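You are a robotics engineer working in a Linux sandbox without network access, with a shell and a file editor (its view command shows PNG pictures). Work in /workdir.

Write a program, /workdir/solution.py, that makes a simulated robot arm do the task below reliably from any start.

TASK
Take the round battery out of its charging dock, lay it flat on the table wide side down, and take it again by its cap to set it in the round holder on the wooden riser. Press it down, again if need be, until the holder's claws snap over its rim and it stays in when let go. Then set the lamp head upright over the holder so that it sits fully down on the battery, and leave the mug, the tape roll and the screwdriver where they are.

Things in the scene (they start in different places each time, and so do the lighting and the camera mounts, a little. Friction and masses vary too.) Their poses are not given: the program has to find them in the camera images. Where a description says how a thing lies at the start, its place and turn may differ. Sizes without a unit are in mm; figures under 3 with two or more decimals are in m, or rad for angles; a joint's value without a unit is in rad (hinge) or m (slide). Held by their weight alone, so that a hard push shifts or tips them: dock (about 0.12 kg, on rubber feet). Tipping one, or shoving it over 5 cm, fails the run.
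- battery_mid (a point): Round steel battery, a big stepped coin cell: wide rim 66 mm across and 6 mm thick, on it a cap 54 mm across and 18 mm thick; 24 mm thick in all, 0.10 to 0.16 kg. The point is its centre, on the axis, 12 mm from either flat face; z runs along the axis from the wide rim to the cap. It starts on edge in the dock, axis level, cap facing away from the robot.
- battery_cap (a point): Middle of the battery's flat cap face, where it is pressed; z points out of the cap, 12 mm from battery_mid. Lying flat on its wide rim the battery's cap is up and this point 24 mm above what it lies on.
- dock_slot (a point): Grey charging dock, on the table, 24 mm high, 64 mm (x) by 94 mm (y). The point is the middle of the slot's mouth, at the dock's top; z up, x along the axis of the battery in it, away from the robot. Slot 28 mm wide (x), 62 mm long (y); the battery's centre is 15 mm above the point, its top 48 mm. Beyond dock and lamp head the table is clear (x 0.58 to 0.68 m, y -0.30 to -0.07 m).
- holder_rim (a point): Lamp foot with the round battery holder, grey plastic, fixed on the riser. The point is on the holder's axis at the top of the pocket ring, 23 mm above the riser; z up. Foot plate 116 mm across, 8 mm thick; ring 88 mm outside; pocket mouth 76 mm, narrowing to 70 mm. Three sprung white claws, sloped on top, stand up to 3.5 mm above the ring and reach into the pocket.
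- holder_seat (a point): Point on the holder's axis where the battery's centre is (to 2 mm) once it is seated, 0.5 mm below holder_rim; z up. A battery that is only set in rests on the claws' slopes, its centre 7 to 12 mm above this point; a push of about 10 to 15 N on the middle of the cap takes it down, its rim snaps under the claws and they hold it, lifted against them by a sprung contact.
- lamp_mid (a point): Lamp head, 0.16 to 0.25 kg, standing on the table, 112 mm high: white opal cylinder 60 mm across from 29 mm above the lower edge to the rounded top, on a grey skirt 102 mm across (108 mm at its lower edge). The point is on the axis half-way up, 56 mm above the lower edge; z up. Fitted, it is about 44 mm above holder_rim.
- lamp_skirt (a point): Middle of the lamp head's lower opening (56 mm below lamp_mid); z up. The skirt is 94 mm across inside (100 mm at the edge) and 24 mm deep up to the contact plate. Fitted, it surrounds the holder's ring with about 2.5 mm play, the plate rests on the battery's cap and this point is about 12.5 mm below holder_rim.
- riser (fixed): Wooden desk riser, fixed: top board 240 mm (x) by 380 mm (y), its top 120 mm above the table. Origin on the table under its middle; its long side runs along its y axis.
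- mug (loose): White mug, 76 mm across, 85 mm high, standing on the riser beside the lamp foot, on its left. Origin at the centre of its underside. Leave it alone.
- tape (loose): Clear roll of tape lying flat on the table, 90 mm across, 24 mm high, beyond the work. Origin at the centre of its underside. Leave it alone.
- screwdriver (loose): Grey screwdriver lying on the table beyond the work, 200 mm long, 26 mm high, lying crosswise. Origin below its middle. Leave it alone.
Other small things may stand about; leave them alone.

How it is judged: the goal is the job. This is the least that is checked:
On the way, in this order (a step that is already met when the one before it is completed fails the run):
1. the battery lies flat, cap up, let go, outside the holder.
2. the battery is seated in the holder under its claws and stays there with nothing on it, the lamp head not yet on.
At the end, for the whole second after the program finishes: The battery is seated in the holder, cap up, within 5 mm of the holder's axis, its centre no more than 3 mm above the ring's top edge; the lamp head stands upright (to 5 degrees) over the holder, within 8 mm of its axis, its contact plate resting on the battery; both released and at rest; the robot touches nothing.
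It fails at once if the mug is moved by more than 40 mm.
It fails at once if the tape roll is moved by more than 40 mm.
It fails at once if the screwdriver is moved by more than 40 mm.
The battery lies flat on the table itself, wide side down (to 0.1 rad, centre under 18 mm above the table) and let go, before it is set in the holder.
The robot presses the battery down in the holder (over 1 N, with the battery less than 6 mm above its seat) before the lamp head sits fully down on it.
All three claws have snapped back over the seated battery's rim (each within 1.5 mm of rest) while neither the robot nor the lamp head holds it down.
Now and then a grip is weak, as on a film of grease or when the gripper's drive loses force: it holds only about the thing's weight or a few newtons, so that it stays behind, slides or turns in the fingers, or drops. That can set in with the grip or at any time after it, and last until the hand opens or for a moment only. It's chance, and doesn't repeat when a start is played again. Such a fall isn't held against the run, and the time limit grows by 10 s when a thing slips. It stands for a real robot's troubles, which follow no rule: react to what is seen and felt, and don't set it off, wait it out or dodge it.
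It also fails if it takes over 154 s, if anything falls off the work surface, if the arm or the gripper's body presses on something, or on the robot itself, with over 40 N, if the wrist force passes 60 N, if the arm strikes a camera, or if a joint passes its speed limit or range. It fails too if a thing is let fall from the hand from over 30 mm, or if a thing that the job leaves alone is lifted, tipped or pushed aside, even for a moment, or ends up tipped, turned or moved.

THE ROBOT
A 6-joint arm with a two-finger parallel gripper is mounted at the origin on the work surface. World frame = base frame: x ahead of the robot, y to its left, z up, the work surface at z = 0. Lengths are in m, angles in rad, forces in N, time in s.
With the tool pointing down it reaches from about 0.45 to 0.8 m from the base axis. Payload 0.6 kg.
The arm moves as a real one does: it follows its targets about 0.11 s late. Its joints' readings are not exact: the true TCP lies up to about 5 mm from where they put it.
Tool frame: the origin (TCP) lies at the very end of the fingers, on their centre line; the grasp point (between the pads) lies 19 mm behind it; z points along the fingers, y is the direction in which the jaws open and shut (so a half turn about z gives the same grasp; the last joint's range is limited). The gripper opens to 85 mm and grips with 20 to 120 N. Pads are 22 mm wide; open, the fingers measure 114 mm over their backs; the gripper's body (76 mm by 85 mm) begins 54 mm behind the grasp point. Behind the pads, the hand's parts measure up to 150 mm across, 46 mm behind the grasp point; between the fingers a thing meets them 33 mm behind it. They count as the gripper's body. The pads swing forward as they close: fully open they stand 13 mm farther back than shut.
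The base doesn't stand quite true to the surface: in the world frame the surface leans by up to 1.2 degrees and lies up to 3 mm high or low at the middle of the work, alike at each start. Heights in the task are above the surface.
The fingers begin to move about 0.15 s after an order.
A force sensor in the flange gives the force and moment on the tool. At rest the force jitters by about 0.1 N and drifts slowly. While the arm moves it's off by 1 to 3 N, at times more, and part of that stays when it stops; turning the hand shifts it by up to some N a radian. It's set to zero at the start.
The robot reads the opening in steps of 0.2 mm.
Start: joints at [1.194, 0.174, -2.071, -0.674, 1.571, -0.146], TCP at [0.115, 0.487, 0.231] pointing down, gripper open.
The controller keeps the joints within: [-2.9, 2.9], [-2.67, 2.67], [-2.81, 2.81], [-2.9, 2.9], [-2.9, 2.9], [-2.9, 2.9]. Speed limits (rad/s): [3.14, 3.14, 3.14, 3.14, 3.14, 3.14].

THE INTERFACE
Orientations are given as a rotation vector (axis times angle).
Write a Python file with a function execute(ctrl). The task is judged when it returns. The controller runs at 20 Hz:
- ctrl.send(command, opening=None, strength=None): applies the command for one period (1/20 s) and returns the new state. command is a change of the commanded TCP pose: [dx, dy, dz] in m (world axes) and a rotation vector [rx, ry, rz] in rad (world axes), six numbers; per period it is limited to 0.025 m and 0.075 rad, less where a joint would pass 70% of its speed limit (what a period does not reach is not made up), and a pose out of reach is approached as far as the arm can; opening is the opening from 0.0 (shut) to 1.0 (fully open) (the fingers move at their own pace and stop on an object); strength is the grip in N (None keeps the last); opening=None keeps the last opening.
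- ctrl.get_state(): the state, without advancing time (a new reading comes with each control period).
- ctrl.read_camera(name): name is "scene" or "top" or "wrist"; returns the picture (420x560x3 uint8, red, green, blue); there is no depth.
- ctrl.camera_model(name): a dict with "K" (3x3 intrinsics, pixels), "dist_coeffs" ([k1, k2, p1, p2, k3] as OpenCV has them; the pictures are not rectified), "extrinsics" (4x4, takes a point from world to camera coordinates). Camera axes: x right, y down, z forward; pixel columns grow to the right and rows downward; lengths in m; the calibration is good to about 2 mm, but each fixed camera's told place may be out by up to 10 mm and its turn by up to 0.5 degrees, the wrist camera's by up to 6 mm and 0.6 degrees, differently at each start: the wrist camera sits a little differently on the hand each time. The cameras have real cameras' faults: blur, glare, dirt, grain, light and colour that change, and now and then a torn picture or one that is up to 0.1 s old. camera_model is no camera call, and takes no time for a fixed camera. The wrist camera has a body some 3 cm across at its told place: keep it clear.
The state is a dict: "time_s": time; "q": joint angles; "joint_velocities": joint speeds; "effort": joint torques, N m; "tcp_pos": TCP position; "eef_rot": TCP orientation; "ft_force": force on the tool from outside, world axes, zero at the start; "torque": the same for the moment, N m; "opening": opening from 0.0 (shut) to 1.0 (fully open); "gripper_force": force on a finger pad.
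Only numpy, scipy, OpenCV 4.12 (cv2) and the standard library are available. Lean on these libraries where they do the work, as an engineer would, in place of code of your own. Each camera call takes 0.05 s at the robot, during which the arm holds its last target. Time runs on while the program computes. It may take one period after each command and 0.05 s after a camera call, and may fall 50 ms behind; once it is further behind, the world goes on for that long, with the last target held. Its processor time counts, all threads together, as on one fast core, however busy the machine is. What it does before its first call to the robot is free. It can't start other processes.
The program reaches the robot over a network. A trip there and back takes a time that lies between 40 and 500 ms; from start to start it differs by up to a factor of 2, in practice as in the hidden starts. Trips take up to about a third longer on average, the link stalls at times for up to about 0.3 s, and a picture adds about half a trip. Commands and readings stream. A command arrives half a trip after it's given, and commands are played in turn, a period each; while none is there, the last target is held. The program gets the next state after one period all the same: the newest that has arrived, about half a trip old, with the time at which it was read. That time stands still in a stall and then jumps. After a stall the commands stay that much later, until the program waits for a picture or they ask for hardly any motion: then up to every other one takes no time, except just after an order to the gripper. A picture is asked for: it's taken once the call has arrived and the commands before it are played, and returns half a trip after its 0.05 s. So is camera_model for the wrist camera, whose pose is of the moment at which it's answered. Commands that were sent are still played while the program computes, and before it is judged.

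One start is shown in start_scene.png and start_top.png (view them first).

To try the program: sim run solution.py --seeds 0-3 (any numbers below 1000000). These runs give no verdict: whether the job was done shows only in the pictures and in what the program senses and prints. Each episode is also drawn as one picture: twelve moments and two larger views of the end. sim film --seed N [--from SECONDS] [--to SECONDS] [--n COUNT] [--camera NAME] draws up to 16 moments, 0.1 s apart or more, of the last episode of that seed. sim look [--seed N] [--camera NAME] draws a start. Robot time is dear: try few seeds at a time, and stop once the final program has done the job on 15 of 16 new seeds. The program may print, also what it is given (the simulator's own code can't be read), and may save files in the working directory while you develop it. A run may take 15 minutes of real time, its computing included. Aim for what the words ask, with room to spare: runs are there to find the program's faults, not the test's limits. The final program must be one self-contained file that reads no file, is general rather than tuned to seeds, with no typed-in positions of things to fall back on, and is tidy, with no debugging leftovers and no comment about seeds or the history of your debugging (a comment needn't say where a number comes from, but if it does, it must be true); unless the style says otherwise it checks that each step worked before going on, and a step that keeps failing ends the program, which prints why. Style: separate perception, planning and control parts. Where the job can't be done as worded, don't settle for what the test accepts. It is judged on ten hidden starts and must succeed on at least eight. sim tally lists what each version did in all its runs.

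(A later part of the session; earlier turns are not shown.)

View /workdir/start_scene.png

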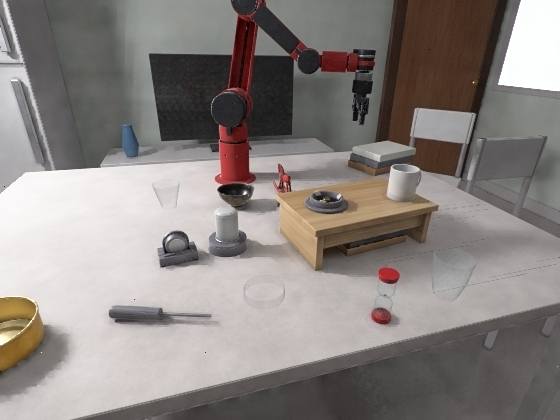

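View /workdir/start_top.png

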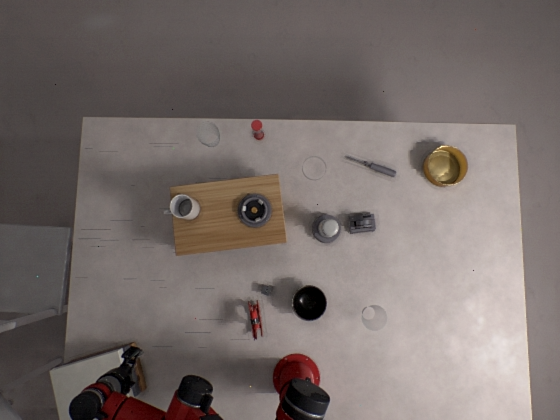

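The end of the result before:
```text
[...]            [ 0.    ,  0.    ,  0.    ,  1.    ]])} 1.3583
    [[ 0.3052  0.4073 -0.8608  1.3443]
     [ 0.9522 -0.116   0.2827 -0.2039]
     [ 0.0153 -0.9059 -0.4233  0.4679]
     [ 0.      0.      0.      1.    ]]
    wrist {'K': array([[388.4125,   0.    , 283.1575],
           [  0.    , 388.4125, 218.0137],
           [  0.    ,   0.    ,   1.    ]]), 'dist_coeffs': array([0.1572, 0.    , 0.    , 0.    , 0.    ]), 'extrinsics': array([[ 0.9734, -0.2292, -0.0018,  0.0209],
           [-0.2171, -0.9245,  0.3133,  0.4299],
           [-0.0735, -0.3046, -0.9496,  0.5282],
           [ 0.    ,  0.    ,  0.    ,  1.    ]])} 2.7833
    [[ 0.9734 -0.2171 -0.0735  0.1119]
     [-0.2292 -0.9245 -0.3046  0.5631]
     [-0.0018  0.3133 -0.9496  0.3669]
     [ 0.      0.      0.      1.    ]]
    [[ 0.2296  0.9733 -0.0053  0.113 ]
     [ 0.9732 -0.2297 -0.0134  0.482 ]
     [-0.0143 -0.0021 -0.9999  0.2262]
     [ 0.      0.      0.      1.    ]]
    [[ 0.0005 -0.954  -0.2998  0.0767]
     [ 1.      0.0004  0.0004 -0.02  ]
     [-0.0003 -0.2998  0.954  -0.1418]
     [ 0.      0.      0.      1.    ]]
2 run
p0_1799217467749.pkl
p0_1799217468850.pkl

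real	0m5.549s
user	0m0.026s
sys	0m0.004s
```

```bash
cd /workdir; cat > dev/u.py <<'E'
import numpy as np, cv2, pickle, glob
np.set_printoptions(precision=4,suppress=True,linewidth=160)
def back(m,uv,z):
    p=cv2.undistortPoints(np.array([[uv]],float),m['K'],m['dist_coeffs'])[0,0]
    T=np.linalg.inv(m['extrinsics']); d=T[:3,:3]@np.r_[p,1]
    return T[:3,3]+d*(z-T[2,3])/d[2]
E
python3 -c "
from dev.u import *
f=sorted(glob.glob('data/p0*'))
D=[pickle.load(open(x,'rb')) for x in f]
m=D[0]['top'][1]
print(back(m,(355,241),.03),back(m,(308,259),.03),back(m,(254,186),.14),back(m,(202,181),.2),back(m,(309,152),.02),back(m,(362,167),.02))
m=D[1]['top'][1]
print(back(m,(339,240),.03),back(m,(365,274),.03),back(m,(232,216),.14),back(m,(171,220),.2),back(m,(307,305),.05))
o=[]
for d in D:
  o.append(np.hstack([cv2.resize(d['top'][0][130:330,160:420],None,fx=3,fy=3,interpolation=cv2.INTER_CUBIC),cv2.resize(d['scene'][0][130:330,120:420],None,fx=3,fy=3,interpolation=cv2.INTER_CUBIC)]))
cv2.imwrite('m.png',np.vstack(o)[...,::-1])
"
```

View /workdir/m.png

```text
[ 0.4995 -0.2244  0.03  ] [ 0.4378 -0.0561  0.03  ] [0.6822 0.1244 0.14  ] [0.6893 0.2819 0.2   ] [ 0.8289 -0.0672  0.02  ] [ 0.7704 -0.2609  0.02  ]
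[ 0.4895 -0.1513  0.03  ] [ 0.3661 -0.2398  0.03  ] [0.5738 0.2172 0.14  ] [0.559  0.4016 0.2   ] [ 0.2649 -0.0287  0.05  ]
```

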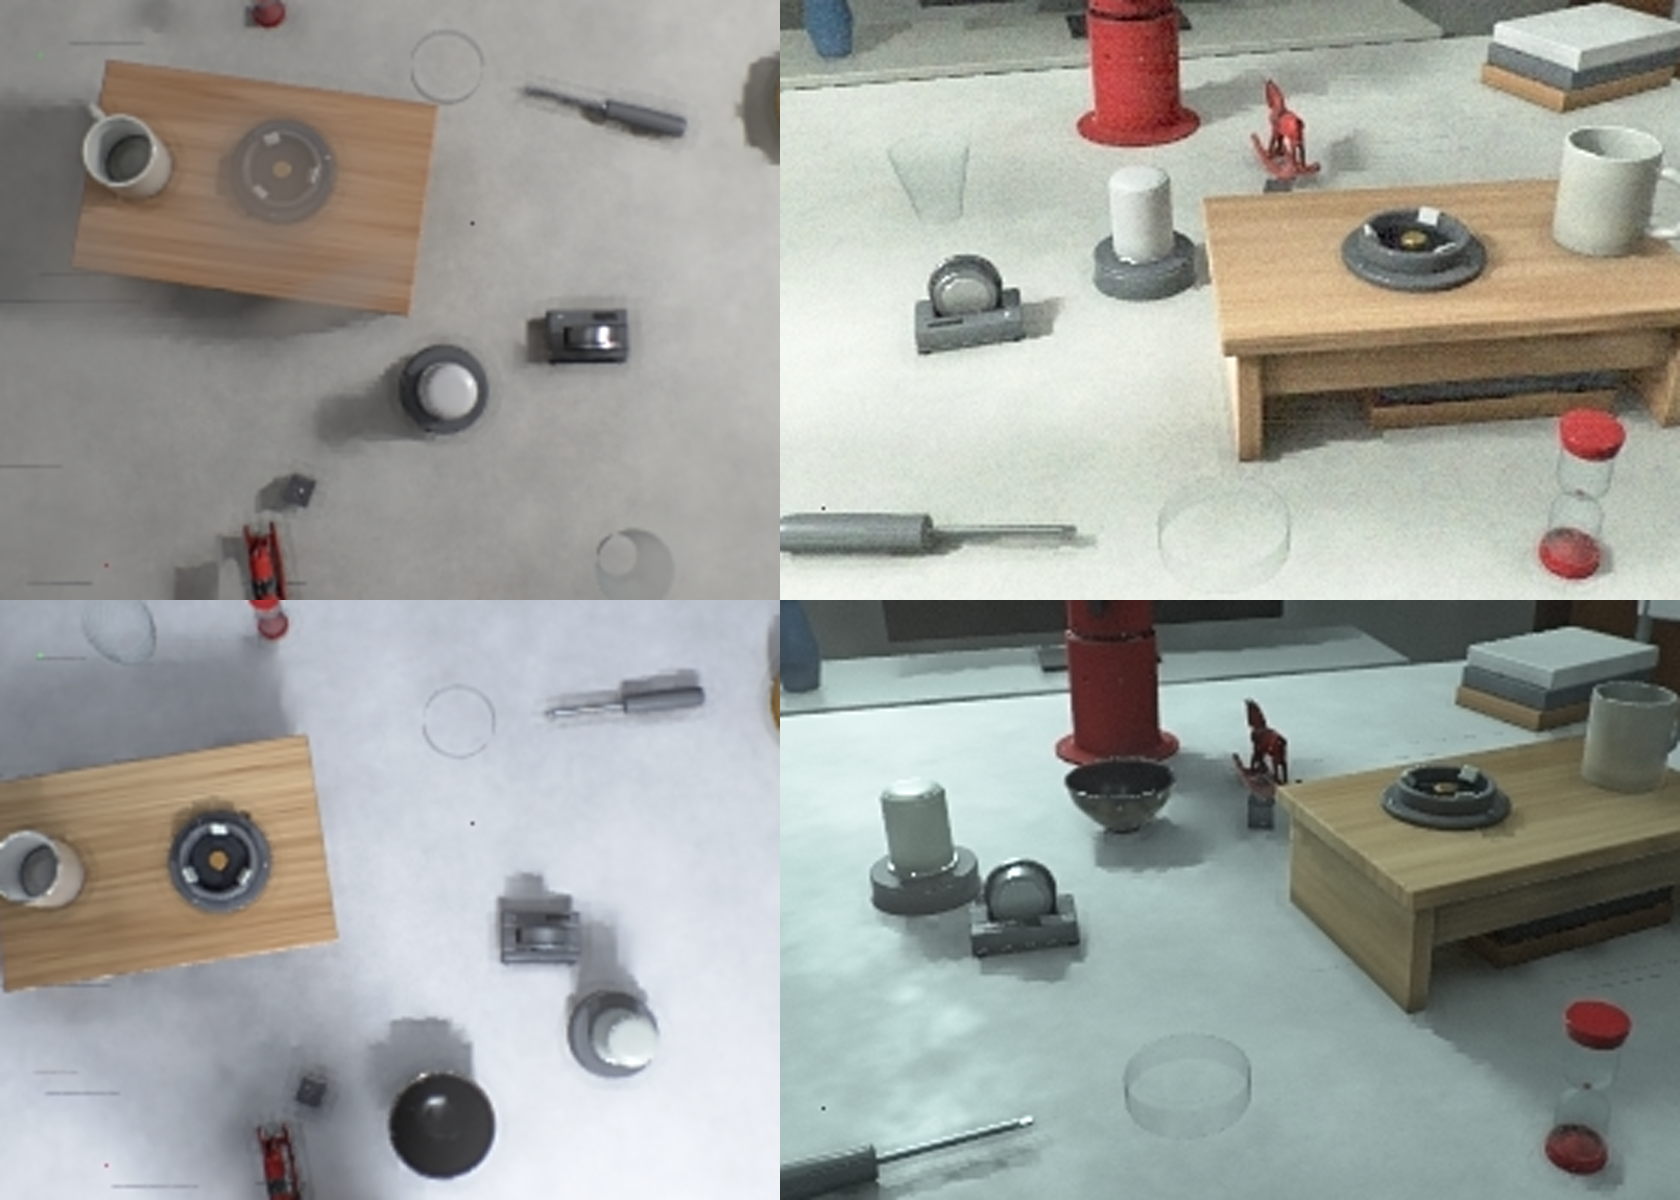

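```bash
cd /workdir; cat > dev/probe1.py <<'E'
import numpy as np, pickle, time
from scipy.spatial.transform import Rotation as Rot
def down(yaw=0,pitch=0):
    return Rot.from_euler('z',yaw)*Rot.from_euler('y',pitch)*Rot.from_euler('x',np.pi)
def execute(ctrl):
    np.set_printoptions(precision=4,suppress=True,linewidth=150)
    s=ctrl.get_state(); L=[]; V=[]
    C={'p':s['tcp_pos'].copy(),'R':Rot.from_rotvec(s['eef_rot'])}
    def step(p,R,**k):
        d=np.r_[p-C['p'],(R*C['R'].inv()).as_rotvec()]
        C['p'],C['R']=np.array(p),R
        s=ctrl.send(d,**k); L.append(dict(s,cp=C['p'],cr=R.as_rotvec())); return s
    def wait(n,**k):
        for i in range(n): s=step(C['p'],C['R'],**k)
        return s
    def move(p,R,v=.25,w=.9):
        p=np.array(p);p0,R0=C['p'],C['R']; rv=(R*R0.inv()).as_rotvec()
        n=int(max(np.linalg.norm(p-p0)/v,np.linalg.norm(rv)/w,.3)*1.5*20)
        for i in range(1,n+1):
            u=i/n;u=u*u*(3-2*u); step(p0+(p-p0)*u,Rot.from_rotvec(rv*u)*R0)
    def snap(tag):
        wait(8)
        im=ctrl.read_camera('wrist'); s=ctrl.get_state(); m=ctrl.camera_model('wrist')
        V.append((tag,im,m,s)); print(tag,round(s['time_s'],2),s['q'],(s['tcp_pos']-C['p'])*1e3,(Rot.from_rotvec(s['eef_rot'])*C['R'].inv()).as_rotvec(),s['ft_force'])
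    H=np.array([.574,.217,0]);D=np.array([.4895,-.151,0]);La=np.array([.366,-.24,0]);Z=np.array([0,0,1.])
    move(C['p']+.1*Z,C['R'])
    move(H+.3*Z,down(0)); snap('H')
    move(H+.2*Z,down(0)); snap('H')
    move(H+.2*Z,down(1.2)); snap('H')
    move(H+.2*Z,down(-1.2)); snap('H')
    move(D+.22*Z,down(0)); snap('D')
    move(La+.22*Z,down(-.5)); snap('L')
    move(La+.15*Z,down(-.5)); snap('L')
    move(D+.16*Z,down(0)); snap('D')
    move(D+.11*Z+[.03,0,0],down(0,.3)); snap('D')
    move(D+.08*Z+[.055,0,0],down(0,.7)); snap('D')
    move([.63,-.12,.15],down(0,0)); snap('T')
    for o in (.78,.64,.3,0):
        wait(12,opening=o); snap('F')
    move([.63,-.12,.03],down(0,0)); s=wait(12); f0=s['ft_force']
    for i in range(200):
        s=step(C['p']-.0003*Z,C['R'])
        if s['ft_force'][2]-f0[2]>4: break
    wait(20); snap('touch')
    move([.63,-.12,.1],down(0,0))
    move([.63,-.1,.1],down(0,-.8)); wait(20,opening=1); snap('P')
    V.append(('scene',ctrl.read_camera('scene'),ctrl.camera_model('scene'),s))
    pickle.dump((L,V),open('/workdir/data/p1.pkl','wb'))
E
time sim run dev/probe1.py --seeds 1; python3 -c "
from dev.u import *
L,V=pickle.load(open('data/p1.pkl','rb'))
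im=[v[1] for v in V]
for k in (0,1): cv2.imwrite(f'm{k}.png',np.vstack([np.hstack(im[i:i+3]) for i in range(9*k,9*k+9,3)])[...,::-1])
"
```

View /workdir/m0.png

View /workdir/m1.png

```text
seed 1: ran (63.61 s)
  peaks (forces smoothed over 0.04 s; joint_speed as a share of its limit): {'wrist_N': 56.65, 'joint_speed': 0.59}
  printed:
    H 4.72 [ 0.2521  0.3685 -1.5192 -0.3301  1.5653  0.2511] [1.8338 4.7272 5.0754] [-0.002  -0.0143  0.    ] [-5.8459  0.5428 -0.3715]
    H 7.0 [ 0.2519  0.4974 -1.708  -0.6485  1.5652  0.2511] [2.1402 4.6655 5.2858] [-0.002  -0.0149 -0.0002] [-5.1137  0.5684 -0.0899]
    H 10.76 [ 0.2459  0.4967 -1.7064 -0.6425  1.5812 -0.9549] [1.8863 4.6629 5.1673] [ 0.0125 -0.0073 -0.    ] [-0.3794 -0.2658 -0.1393]
    H 16.52 [ 0.2553  0.5004 -1.691  -0.6201  1.5564  1.4545] [1.8787 4.6735 5.0545] [-0.014  -0.0032 -0.0001] [-7.0513  4.9533 -0.1398]
    D 20.6 [-0.4328  0.2155 -2.0572 -0.7159  1.5748 -0.4338] [1.8951 4.7259 5.1252] [-0.0022 -0.0144  0.0001] [-5.4869  0.5641 -0.2782]
    L 23.26 [-0.7363  0.0179 -2.2928 -0.7549  1.5721 -0.2372] [1.9329 4.6499 5.3561] [-0.0091 -0.012  -0.    ] [-6.1141  2.4108  0.0354]
    L 25.55 [-0.7363  0.2383 -2.4165 -1.0986  1.572  -0.2372] [1.9415 4.6044 5.135 ] [-0.0089 -0.0116 -0.    ] [-6.5704  2.2332 -0.2608]
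    D 28.25 [-0.4331  0.3583 -2.148  -0.9493  1.5748 -0.4338] [1.8133 4.5793 5.0747] [-0.0022 -0.0142 -0.0002] [-5.4775  0.2239 -0.1202]
    D 30.52 [-0.3635  0.5689 -1.7673 -0.4979  1.4685 -0.351 ] [1.7729 4.7409 4.9179] [-0.0018 -0.014   0.0006] [-4.2461  0.6731  0.6336]
    D 33.0 [-0.3097  0.9014 -1.0993  0.2319  1.3747 -0.2436] [1.7586 4.6607 4.8678] [-0.0015 -0.014   0.0012] [-2.9694  0.2315  1.4102]
    T 35.88 [-0.2941  0.6415 -1.6651 -0.7503  1.5728 -0.295 ] [1.9459 4.6959 5.3461] [-0.0023 -0.0145 -0.0001] [-5.4923  0.4891  0.1352]
    F 38.35 [-0.2941  0.6419 -1.6652 -0.7506  1.5729 -0.2951] [1.8911 4.7323 5.0527] [-0.0021 -0.0143  0.0001] [-5.2165  0.2694  0.1251]
    F 40.71 [-0.2941  0.6419 -1.6652 -0.7506  1.5729 -0.2951] [1.891  4.7298 5.0547] [-0.0021 -0.0143  0.    ] [-5.6338  0.4838  0.1081]
    F 43.16 [-0.2941  0.6419 -1.6652 -0.7506  1.5729 -0.2951] [1.8884 4.7312 5.0486] [-0.0021 -0.0142  0.    ] [-5.6142  0.2608  0.1258]
    F 45.52 [-0.2942  0.6419 -1.6652 -0.7506  1.5729 -0.2951] [1.8878 4.7279 5.0486] [-0.0021 -0.0142  0.    ] [-5.5226  0.2115 -0.241 ]
    touch 55.97 [-0.2936  0.9912 -1.6919 -1.1312  1.5709 -0.2951] [2.1605 4.5271 9.3661] [-0.0053 -0.0182  0.0006] [-42.7104   9.269   42.5345]
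    P 60.67 [-0.356   1.2522 -1.9588 -2.423   1.825  -0.2506] [1.9158 4.652  5.212 ] [-0.0015 -0.0145 -0.0015] [-6.6516  0.2272 -3.2825]
seed 1 drawn, picture: /workdir/pics/film_3_1.png
1 run

real	0m52.573s
user	0m0.033s
sys	0m0.022s
```

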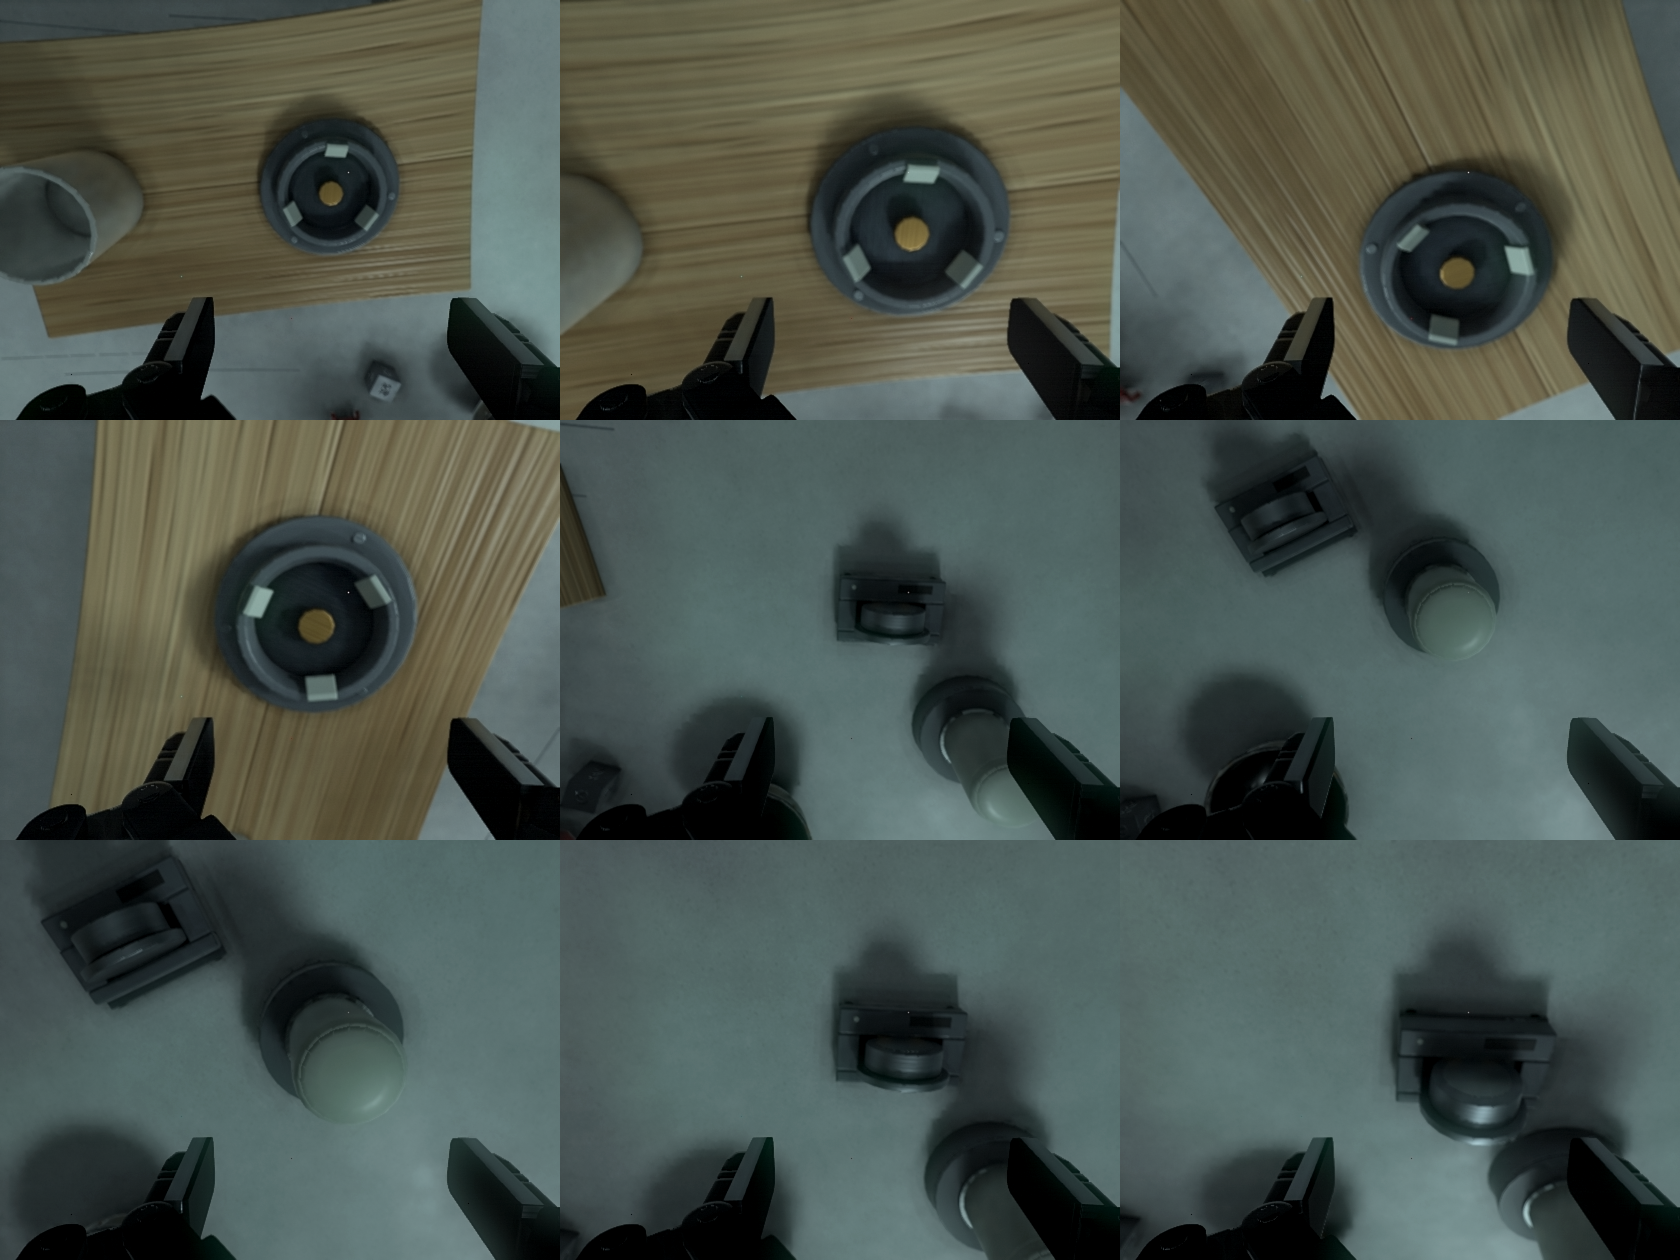

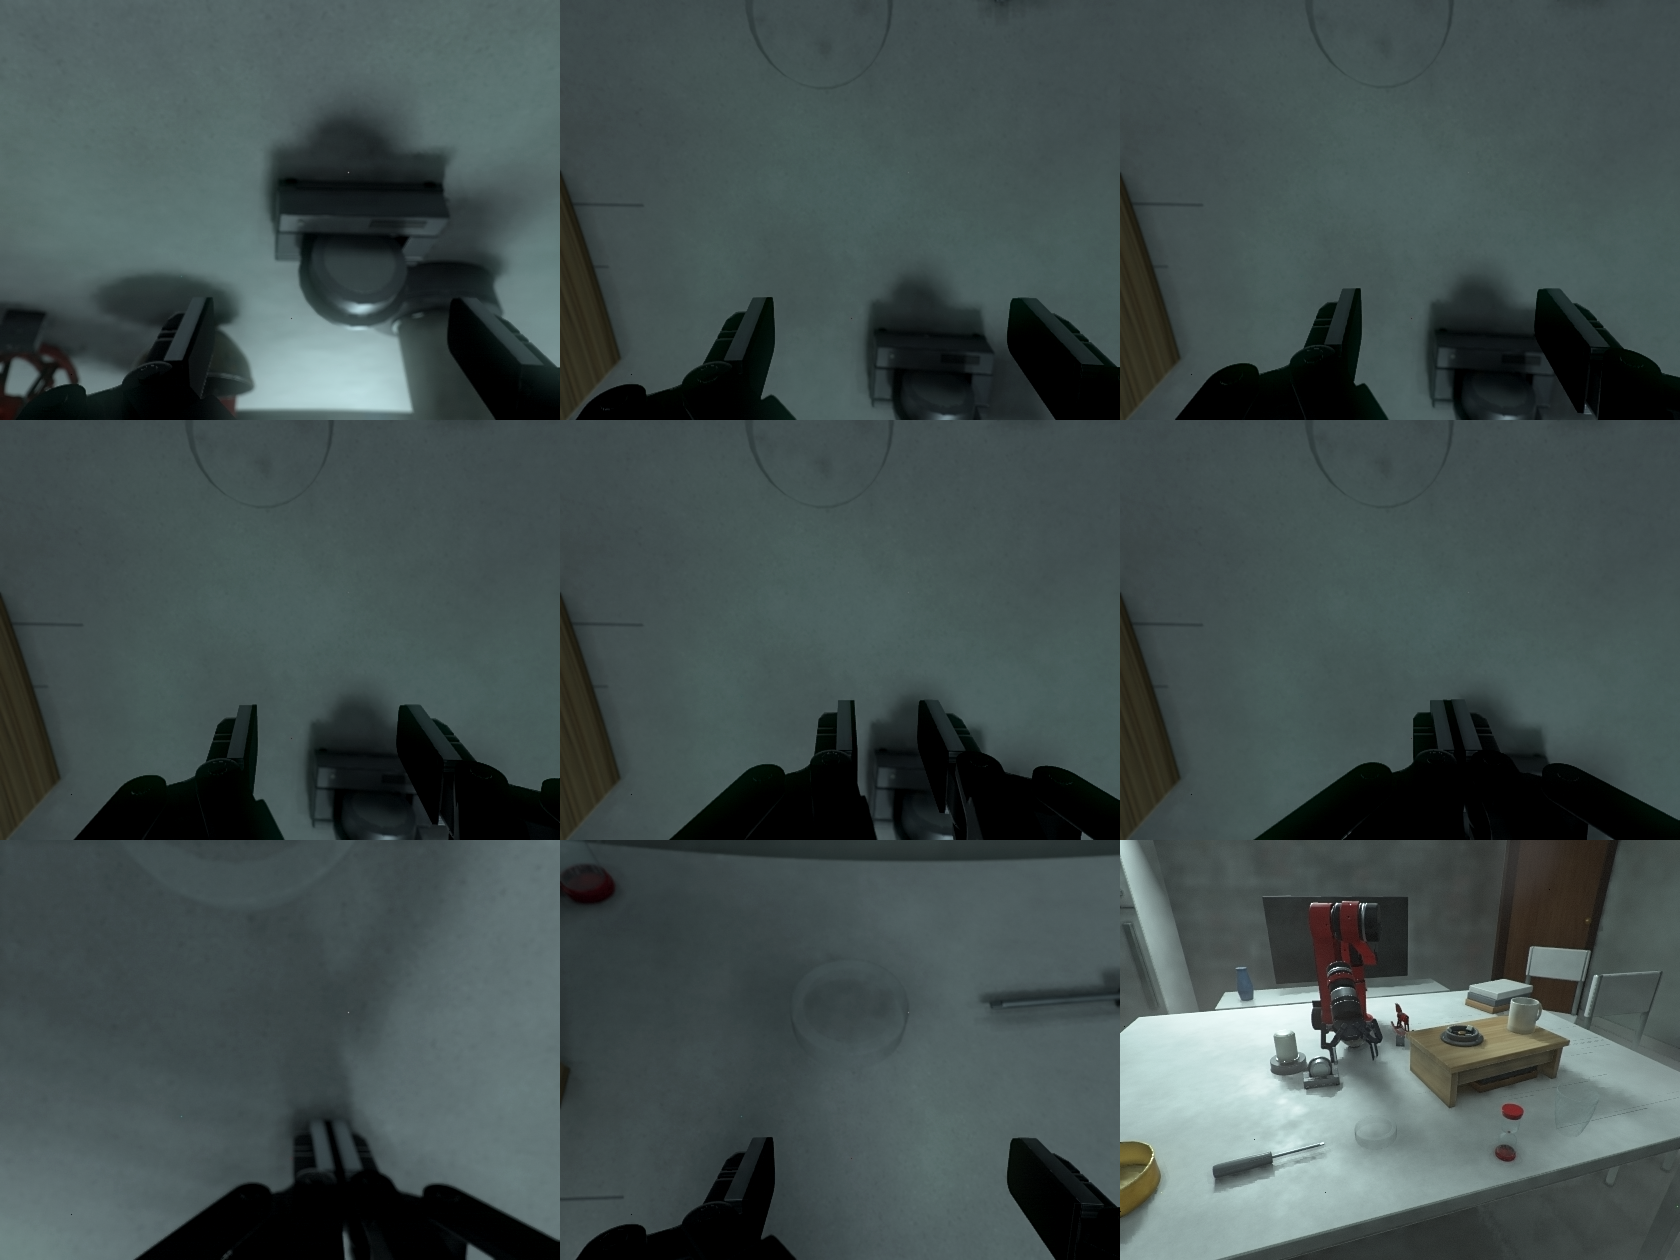

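```bash
cd /workdir; python3 -c "
from dev.u import *
from scipy.spatial.transform import Rotation as Rot
from scipy.optimize import least_squares
L,V=pickle.load(open('data/p1.pkl','rb'))
for s in L[:25:2]: print(round(s['time_s'],2),s['tcp_pos']*1e3,s['cp']*1e3,s['ft_force'])
for s in L:
  if 53<s['time_s']<57: print(round(s['time_s'],2),s['tcp_pos']*1e3,round(s['cp'][2]*1e3+5.05,2),s['ft_force'],s['torque'])
for s in L:
  if 36<s['time_s']<46 or s['time_s']>58.5: print(round(s['time_s'],2),round(s['opening'],3),round(s['gripper_force'],1),end=' | ')
print()
def fk(q,a):
  R1=Rot.from_euler('z',q[:,0:1]); p=R1.apply([a[0],a[1],a[2]])
  R2=R1*Rot.from_euler('y',q[:,1:2]); p=p+R2.apply([a[3],0,a[4]])
  R3=R2*Rot.from_euler('y',-q[:,2:3]); p=p+R3.apply([a[5],0,a[6]])
  R4=R3*Rot.from_euler('y',q[:,3:4]); p=p+R4.apply([a[7],0,a[8]])
  return p,R4
q=np.array([s['q'] for s in L]);P=np.array([s['tcp_pos'] for s in L]);R=Rot.from_rotvec([s['eef_rot'] for s in L])
r=least_squares(lambda a:(fk(q,a)[0]+R.apply([0,0,a[9]])-P).ravel(),np.ones(10)*.1);print(r.x,np.abs(r.fun).max())
rel=(fk(q,r.x)[1].inv()*R)
for i in (0,150,250,600,len(q)-1): print(q[i],rel[i].as_matrix().round(3).tolist())
for s in L[20:330:4]: print(round(s['time_s'],2),(s['tcp_pos']-s['cp'])*1e3,s['ft_force'])
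"
```

View /workdir/pics/film_3_1.png

```text
0.0 [112.9874 481.9598 226.2414] [112.9874 481.9598 228.209 ] [0. 0. 0.]
0.0 [112.9874 481.9598 226.2414] [112.9874 481.9598 241.8664] [0. 0. 0.]
0.0 [112.9874 481.9598 226.2414] [112.9874 481.9598 263.8571] [0. 0. 0.]
0.07 [112.9984 481.9433 226.2213] [112.9874 481.9598 288.6256] [ 0.1758  0.0517 -0.1133]
0.2 [113.002  481.9556 226.2383] [112.9874 481.9598 310.6164] [-0.0688 -0.0499 -0.1811]
0.3 [112.9866 481.9473 226.2257] [112.9874 481.9598 324.2738] [-0.1749 -0.0221 -0.0384]
0.39 [112.8422 481.5396 226.9825] [113.3321 481.7616 326.2218] [-0.2754 -0.067  -1.3363]
0.48 [113.25   482.5107 235.7914] [116.0239 480.2146 326.0685] [ 0.5559  1.0346 -0.9042]
0.6 [113.4449 483.0826 257.7582] [121.2379 477.2179 325.7718] [ 0.2336  0.4054 -1.1678]
0.65 [113.7766 483.9712 269.8973] [128.7971 472.8734 325.3415] [ 0.2799  0.4015 -0.4131]
0.78 [113.6807 483.761  296.385 ] [138.5245 467.2827 324.7878] [ 0.0245  0.5282 -2.052 ]
0.87 [114.2474 485.1006 316.1864] [150.2431 460.5476 324.1207] [0.0169 0.409  1.0032]
0.98 [114.0399 484.5062 326.2523] [163.7759 452.7699 323.3504] [ 0.2014 -0.1376 -0.1028]
53.04 [ 631.8826 -115.3604    5.2744] 1.15 [-5.5807  0.4186  0.4529] [ 0.0016  0.0306 -0.0247]
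53.09 [ 631.8775 -115.3623    4.9652] 0.85 [-5.5639  0.5859  0.5171] [-0.0154  0.0276 -0.0172]
53.15 [ 631.88   -115.3614    4.6218] 0.55 [-5.4687  0.4623  0.5467] [-0.0161  0.0282 -0.0118]
53.2 [ 631.8768 -115.3606    4.3165] 0.25 [-5.6745  0.5659  0.3446] [-0.0103  0.0443 -0.0206]
53.25 [ 631.8764 -115.3642    4.0172] -0.05 [-5.4546  0.6174  0.48  ] [-0.0027  0.03   -0.01  ]
53.29 [ 631.8738 -115.3653    3.7645] -0.35 [-5.698   0.3708  0.8885] [-0.0089  0.0265 -0.0196]
53.34 [ 631.883  -115.3589    3.4727] -0.65 [-5.5126  0.0852  0.7724] [-0.0156  0.0455 -0.041 ]
53.38 [ 631.8748 -115.3636    3.2155] -0.95 [-5.6382  0.2941  0.4589] [-0.0096  0.0403 -0.02  ]
53.43 [ 631.8791 -115.3626    2.9183] -1.25 [-5.858   0.2518  0.5086] [ 0.0037  0.0326 -0.0204]
53.49 [ 631.8814 -115.3576    2.5705] -1.55 [-5.7044  0.3166  0.6634] [-0.007   0.0344 -0.0202]
53.54 [ 631.8785 -115.3634    2.2683] -1.85 [-5.5379  0.5626  0.3517] [-0.0011  0.0472 -0.0185]
53.6 [ 631.879  -115.365     1.9167] -2.15 [-5.5899  0.3407  0.1921] [-0.0008  0.0401 -0.012 ]
53.64 [ 631.8806 -115.3626    1.6716] -2.45 [-5.7391  0.1596  0.2748] [ 0.01    0.036  -0.0154]
53.69 [ 631.9316 -115.3758    1.5562] -2.75 [-7.6183  0.8756  2.752 ] [ 0.0998  0.4469 -0.0251]
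53.75 [ 631.9676 -115.3811    1.5038] -3.05 [-10.3952   1.2839   6.0764] [ 0.2199  1.0041 -0.0137]
53.8 [ 632.0019 -115.3933    1.4814] -3.05 [-13.2235   1.859    9.1488] [ 0.3588  1.5815 -0.0272]
53.83 [ 632.0071 -115.3986    1.4551] -3.05 [-14.998    2.541   11.6868] [ 0.455   1.9584 -0.0128]
53.88 [ 632.0205 -115.405     1.434 ] -3.05 [-17.4102   2.882   14.1861] [ 0.5631  2.43   -0.0054]
53.92 [ 632.0404 -115.4108    1.4235] -3.05 [-19.2004   3.6092  16.2349] [ 0.6973  2.8409 -0.0148]
53.98 [ 632.0499 -115.4141    1.3974] -3.05 [-21.733    4.0974  19.0368] [ 0.8024  3.3436 -0.0217]
54.02 [ 632.0671 -115.4276    1.3827] -3.05 [-24.1694   4.4376  21.8938] [ 0.9242  3.8508 -0.0256]
54.08 [ 632.0751 -115.4299    1.3624] -3.05 [-26.3815   4.9555  24.4814] [ 1.0404  4.3159 -0.0013]
54.13 [ 632.0936 -115.4372    1.3465] -3.05 [-29.2809   5.9959  27.7285] [1.2004 4.9047 0.001 ]
54.2 [ 632.1124 -115.4462    1.3269] -3.05 [-32.5407   6.8662  31.0887] [1.3649 5.5814 0.0087]
54.25 [ 632.1267 -115.4529    1.314 ] -3.05 [-35.1269   7.3957  34.1263] [1.4802 6.0572 0.0035]
54.27 [ 632.1255 -115.4506    1.3028] -3.05 [-35.7156   7.5718  34.9117] [ 1.5261  6.2344 -0.0035]
54.32 [ 632.1414 -115.4606    1.293 ] -3.05 [-38.0559   8.0596  37.8911] [ 1.6587  6.7184 -0.0066]
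54.4 [ 632.1574 -115.4722    1.2708] -3.05 [-41.818    9.0204  42.0827] [ 1.8277  7.4472 -0.0075]
54.44 [ 632.1613 -115.4757    1.2667] -3.05 [-42.5718   9.1197  42.3386] [1.8589 7.5878 0.0118]
54.49 [ 632.1595 -115.4681    1.2628] -3.05 [-42.7039   9.0342  42.3706] [1.8713 7.6005 0.0126]
54.53 [ 632.1633 -115.4741    1.2693] -3.05 [-42.4925   9.097   42.2276] [1.873  7.6112 0.0089]
54.58 [ 632.1635 -115.4707    1.264 ] -3.05 [-42.6201   9.0327  42.4489] [1.8667 7.6076 0.0044]
54.62 [ 632.1635 -115.4751    1.2682] -3.05 [-42.4933   9.0428  42.2031] [1.8816 7.5954 0.003 ]
54.67 [ 632.1605 -115.4693    1.2675] -3.05 [-42.3599   9.2695  42.3109] [1.8744 7.6319 0.0125]
54.75 [ 632.1649 -115.475     1.2685] -3.05 [-42.8184   9.2055  42.3608] [1.8641 7.6064 0.0095]
54.8 [ 632.1636 -115.4738    1.2673] -3.05 [-42.5251   9.0771  42.1927] [1.8759 7.6206 0.0119]
54.85 [ 632.1594 -115.4695    1.262 ] -3.05 [-42.6687   9.2292  42.4551] [1.8701 7.6088 0.0056]
54.89 [ 632.1621 -115.4732    1.2684] -3.05 [-42.5058   9.1613  42.4206] [1.8736 7.6331 0.0021]
54.92 [ 632.1595 -115.4718    1.2627] -3.05 [-42.6807   9.2538  42.3149] [ 1.8662  7.6285 -0.0075]
54.98 [ 632.1645 -115.4734    1.2708] -3.05 [-42.5103   8.9805  42.43  ] [1.8578 7.6249 0.0188]
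55.02 [ 632.1629 -115.4722    1.2669] -3.05 [-42.7233   9.1113  42.6453] [ 1.8672  7.6088 -0.0029]
55.09 [ 632.1586 -115.4737    1.2632] -3.05 [-42.6417   9.1885  42.3254] [ 1.857   7.595  -0.0075]
55.14 [ 632.1602 -115.4732    1.2656] -3.05 [-42.5054   9.3214  42.3794] [1.8696 7.6132 0.0217]
56.58 [ 632.1612 -115.47      1.2666] -0.92 [-42.4952   9.2113  42.4243] [1.8984 7.6167 0.0171]
56.63 [ 632.161  -115.4731    1.2666] 4.96 [-42.6058   9.1942  42.3997] [1.8713 7.6137 0.0108]
56.68 [ 632.1622 -115.4721    1.2674] 13.84 [-42.725    9.0496  42.2796] [1.8891 7.6006 0.0134]
56.73 [ 632.1616 -115.4751    1.2664] 24.98 [-42.4853   9.1858  42.323 ] [1.87   7.6155 0.0197]
56.77 [ 632.162  -115.475     1.2684] 37.61 [-42.4651   9.2941  42.3745] [1.8709 7.6309 0.0019]
56.8 [ 632.1604 -115.4677    1.2639] 51.0 [-42.5979   9.451   42.2503] [1.8679 7.6187 0.0107]
56.85 [ 632.163  -115.4718    1.2698] 64.39 [-42.79     9.2993  42.2879] [1.8695 7.6267 0.001 ]
56.93 [ 632.1652 -115.4711    1.2698] 77.02 [-42.6491   9.2474  42.3939] [ 1.8733  7.6431 -0.0027]
56.97 [ 632.1608 -115.4729    1.2636] 88.16 [-42.4291   9.2987  42.4009] [1.873  7.6282 0.0194]
56.98 [ 632.159  -115.47      1.2632] 97.04 [-42.4617   9.0854  42.2786] [1.875  7.6276 0.0223]
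36.54 1.0 0.0 | 36.59 1.0 0.0 | 36.63 1.0 0.0 | 36.68 1.0 0.0 | 36.73 1.0 0.0 | 36.78 1.0 0.0 | 36.82 1.0 0.0 | 36.87 1.0 0.0 | 36.93 1.0 0.0 | 36.98 1.0 0.0 | 36.98 1.0 0.0 | 37.03 1.0 0.0 | 37.14 1.0 0.0 | 37.19 1.0 0.0 | 37.24 0.935 0.0 | 37.29 0.858 0.0 | 37.34 0.788 0.0 | 37.39 0.781 0.0 | 37.43 0.781 0.0 | 37.47 0.781 0.0 | 38.88 0.781 0.0 | 38.93 0.781 0.0 | 39.01 0.781 0.0 | 39.06 0.781 0.0 | 39.09 0.781 0.0 | 39.14 0.781 0.0 | 39.18 0.781 0.0 | 39.25 0.781 0.0 | 39.3 0.781 0.0 | 39.33 0.781 0.0 | 39.38 0.781 0.0 | 39.43 0.781 0.0 | 39.48 0.781 0.0 | 39.56 0.781 0.0 | 39.59 0.738 0.0 | 39.62 0.683 0.0 | 39.67 0.641 0.0 | 39.75 0.641 0.0 | 39.81 0.641 0.0 | 39.85 0.641 0.0 | 41.38 0.641 0.0 | 41.43 0.641 0.0 | 41.48 0.641 0.0 | 41.51 0.641 0.0 | 41.56 0.641 0.0 | 41.62 0.641 0.0 | 41.67 0.641 0.0 | 41.72 0.641 0.0 | 41.77 0.641 0.0 | 41.82 0.641 0.0 | 41.88 0.641 0.0 | 41.93 0.641 0.0 | 41.98 0.641 0.0 | 42.03 0.599 0.0 | 42.08 0.514 0.0 | 42.12 0.456 0.0 | 42.17 0.367 0.0 | 42.21 0.307 0.0 | 42.25 0.299 0.0 | 42.33 0.299 0.0 | 43.73 0.299 0.0 | 43.74 0.299 0.0 | 43.79 0.299 0.0 | 43.9 0.299 0.0 | 43.95 0.299 0.0 | 44.0 0.299 0.0 | 44.06 0.299 0.0 | 44.1 0.299 0.0 | 44.15 0.299 0.0 | 44.18 0.299 0.0 | 44.23 0.299 0.0 | 44.3 0.299 0.0 | 44.35 0.299 0.0 | 44.4 0.284 0.0 | 44.45 0.202 0.0 | 44.5 0.115 0.0 | 44.55 0.027 0.0 | 44.6 0.0 0.0 | 44.63 0.0 0.0 | 44.68 0.0 0.0 | 58.53 0.0 0.0 | 58.58 0.0 0.0 | 58.62 0.0 0.0 | 58.68 0.0 0.0 | 58.73 0.0 0.0 | 58.78 0.0 0.0 | 58.83 0.0 0.0 | 58.87 0.0 0.0 | 58.92 0.0 0.0 | 58.98 0.0 0.0 | 59.03 0.0 0.0 | 59.08 0.0 0.0 | 59.12 0.0 0.0 | 59.16 0.042 0.0 | 59.21 0.127 0.0 | 59.27 0.244 0.0 | 59.32 0.317 0.0 | 59.37 0.404 0.0 | 59.43 0.521 0.0 | 59.48 0.609 0.0 | 59.52 0.666 0.0 | 59.57 0.751 0.0 | 59.63 0.86 0.0 | 59.67 0.913 0.0 | 59.72 0.985 0.0 | 59.76 1.0 0.0 | 59.81 1.0 0.0 | 
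[ 0.      0.0724  0.2916 -0.      0.3564  0.      0.2867  0.      0.2091  0.2325] 3.885780586188048e-16
[ 1.1938  0.1737 -2.08   -0.6685  1.5708 -0.1462] [[-0.0, 0.0, 1.0], [0.145, -0.989, 0.0], [0.989, 0.145, 0.0]]
[ 0.2459  0.4967 -1.7064 -0.6424  1.5812 -0.9549] [[-0.008, 0.006, 1.0], [0.816, -0.578, 0.01], [0.578, 0.816, -0.0]]
[ 0.2553  0.5004 -1.691  -0.6201  1.5564  1.4526] [[-0.014, -0.002, 1.0], [-0.993, -0.117, -0.014], [0.117, -0.993, 0.0]]
[-0.2943  0.9435 -1.6989 -1.0859  1.573  -0.2952] [[-0.001, 0.002, 1.0], [0.29, -0.957, 0.002], [0.957, 0.29, -0.0]]
[-0.356   1.2522 -1.9586 -2.4229  1.825  -0.2506] [[-0.062, 0.244, 0.968], [0.239, -0.938, 0.251], [0.969, 0.247, 0.0]]
0.78 [-24.8438  16.4783 -28.4028] [ 0.0245  0.5282 -2.052 ]
0.98 [-49.736   31.7363   2.9019] [ 0.2014 -0.1376 -0.1028]
1.18 [-78.0372  49.055    7.6493] [-0.8524  0.6228 -0.4968]
1.35 [-104.3343   64.9771   10.2508] [-0.5772  0.0975  0.0632]
1.6 [-117.9538   73.3954   11.7405] [-1.2586  1.0518 -0.8855]
1.8 [-131.5421   81.2301   12.6223] [-1.7254  0.5623  0.8187]
1.98 [-145.0238   88.9777   13.4637] [-1.4178  0.0761  0.2005]
2.16 [-152.9762   93.3425   14.1905] [-1.1827  0.0622 -0.9961]
2.39 [-146.07     88.6005   13.2723] [-1.7545 -0.2325  0.5397]
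2.58 [-144.1071   87.617    13.3509] [-2.7646  0.5828 -0.4873]
2.8 [-128.2757   78.4647   12.271 ] [-3.6282 -0.8927  1.0256]
2.95 [-123.4388   75.6391   11.8339] [-4.9719 -1.04    0.2238]
3.19 [-94.4021  59.0924  10.072 ] [-3.7846 -0.6316 -1.1417]
3.38 [-70.5992  45.4288   8.5547] [-4.8903 -1.2428 -0.4393]
3.6 [-39.595   27.4998   6.458 ] [-4.9332 -0.2729 -1.2111]
3.79 [-17.6491  15.3182   5.4845] [-4.6639  0.3676 -0.0268]
5.33 [ 1.8664  4.651  13.7474] [-5.8044  0.3652  0.098 ]
5.54 [ 1.865   4.651  61.8266] [-5.5208  0.6314  0.1085]
5.75 [  1.9153   4.6602 102.7836] [-5.673   0.6314 -0.0331]
5.94 [  3.4817   5.0875 102.404 ] [-5.7561  0.3543  1.7553]
6.14 [ 2.4736  4.8142 59.5799] [-4.6708  1.2039 -0.113 ]
7.69 [1.9211 4.6129 5.0403] [-5.3456  0.2414 -0.2618]
7.83 [1.9159 4.616  5.0327] [-5.1793  0.4617  0.0445]
8.09 [1.9144 4.6164 5.0345] [-5.2731  0.1928  0.1397]
8.28 [1.8906 4.6092 5.0091] [-5.7861  0.2146 -0.0414]
8.48 [1.721  4.654  4.8357] [-4.9496  0.3651 -0.224 ]
8.68 [1.6037 4.8383 4.8523] [-5.065  -0.3414 -0.4216]
8.88 [1.5894 4.8302 4.8367] [-4.3875 -0.8159 -0.1702]
9.08 [1.599  4.8271 4.8443] [-3.2195 -1.1262 -0.1633]
9.29 [1.6797 4.8472 4.9054] [-2.5402  0.2242  0.0533]
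9.47 [1.6443 4.8289 4.8354] [-2.0427 -0.4477 -0.2463]
9.69 [1.2253 4.7241 4.3687] [-0.5891 -0.2829  0.2357]
9.89 [1.2609 4.7315 4.4678] [-0.6853 -0.5112 -0.149 ]
11.48 [1.8949 4.671  5.1766] [-0.0906 -0.321   0.0396]
11.67 [1.8978 4.6648 5.1784] [-0.08   -0.3849 -0.2759]
11.92 [1.8924 4.6689 5.1693] [-0.3636 -0.1929 -0.1112]
12.11 [1.8954 4.674  5.1805] [-0.3164 -0.4555 -0.2422]
12.29 [1.8968 4.6656 5.175 ] [-0.4795 -0.2864  0.393 ]
12.5 [2.1758 4.6275 5.4273] [-1.0938 -0.1532  0.5136]
12.68 [2.3597 4.4693 5.5109] [-1.2818 -0.5575  0.3465]
12.88 [2.454  4.1841 5.4587] [-1.2677 -0.7386 -0.0905]
13.12 [2.4493 4.1757 5.4317] [-2.2752 -0.2691  0.1442]
13.32 [2.4512 4.1807 5.4478] [-2.5065 -0.0329 -0.0681]
13.52 [2.4586 4.1822 5.5046] [-3.6523 -0.5225 -0.2717]
13.68 [2.4017 4.1724 5.499 ] [-3.9343 -0.6543 -0.3911]
13.85 [2.3122 4.1535 5.3373] [-4.6315  0.3329 -0.9262]
14.09 [2.0718 4.0996 5.0045] [-5.4443  0.7122  0.1004]
14.31 [2.1048 4.1064 5.0565] [-6.0565  1.0004 -0.0022]
14.51 [2.1054 4.1104 5.0525] [-6.5188  2.3932 -0.6407]
14.69 [2.1016 4.111  5.0411] [-6.5713  2.1708 -0.1255]
14.9 [2.1    4.1125 5.0391] [-6.9476  2.9919 -0.0387]
15.07 [2.0973 4.114  5.03  ] [-6.8703  3.5581  0.2964]
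15.3 [2.0994 4.1097 5.0261] [-7.3292  4.5953 -0.4799]
15.52 [2.0984 4.1067 5.0218] [-6.9577  4.8894 -0.1126]
15.68 [2.0953 4.105  5.0169] [-6.992   5.319  -0.4327]
17.25 [2.9548 9.3546 4.7953] [-6.9739  4.9417  0.0343]
17.42 [ 7.3783 28.6133  3.7503] [-7.2161  5.1147  0.0526]
17.66 [14.5581 59.8899  2.0552] [-7.1866  4.9035 -0.0823]
17.85 [22.7905 97.926  -0.6688] [-6.085   5.9703 -0.1014]
17.99 [ 31.2559 134.005   -2.4299] [-6.704   5.5436  0.0164]
18.26 [ 34.7359 147.8012  -2.7742] [-5.9466  5.2904  0.3638]
18.45 [ 37.6363 159.3125  -3.0772] [-7.2479  4.8582  0.2359]
18.66 [ 37.7    159.3487  -2.7498] [-6.9378  3.6647 -0.3791]
18.86 [ 35.5997 149.3805  -1.9789] [-7.0754  3.334   0.7408]
19.05 [ 31.4474 131.1968  -0.8288] [-6.9355  2.513  -0.6097]
19.22 [ 26.1299 108.0978   0.5165] [-6.0955  1.3287  0.2635]
19.46 [15.5325 60.5007  3.5158] [-5.3697  0.3659  0.1211]
19.59 [10.2822 38.3215  4.6272] [-6.0971  0.1844 -0.0088]
21.23 [6.1143 7.7152 5.0549] [-5.4009  0.2114 -0.2557]
21.38 [33.8951 27.7347  5.0527] [-5.3732  0.1071 -0.1465]
21.62 [73.8788 56.5499  5.0543] [-5.4944  0.4019  0.0215]
21.83 [105.965   79.5812   4.5925] [-4.413   1.1554  0.6119]
22.02 [102.0271  76.7292   5.0103] [-3.6681  1.8157 -0.2795]
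22.23 [67.8328 51.9214  5.3285] [-4.8601  1.0054 -0.14  ]
22.41 [31.9457 25.9351  5.709 ] [-6.6326  1.1024 -0.569 ]
24.02 [ 1.9244  4.6507 34.293 ] [-6.1444  2.4757  0.0788]
24.22 [ 1.8685  4.7018 72.6252] [-6.4276  2.6376  0.1926]
24.4 [ 1.8966  4.6444 75.0448] [-6.4116  2.414   0.0564]
```

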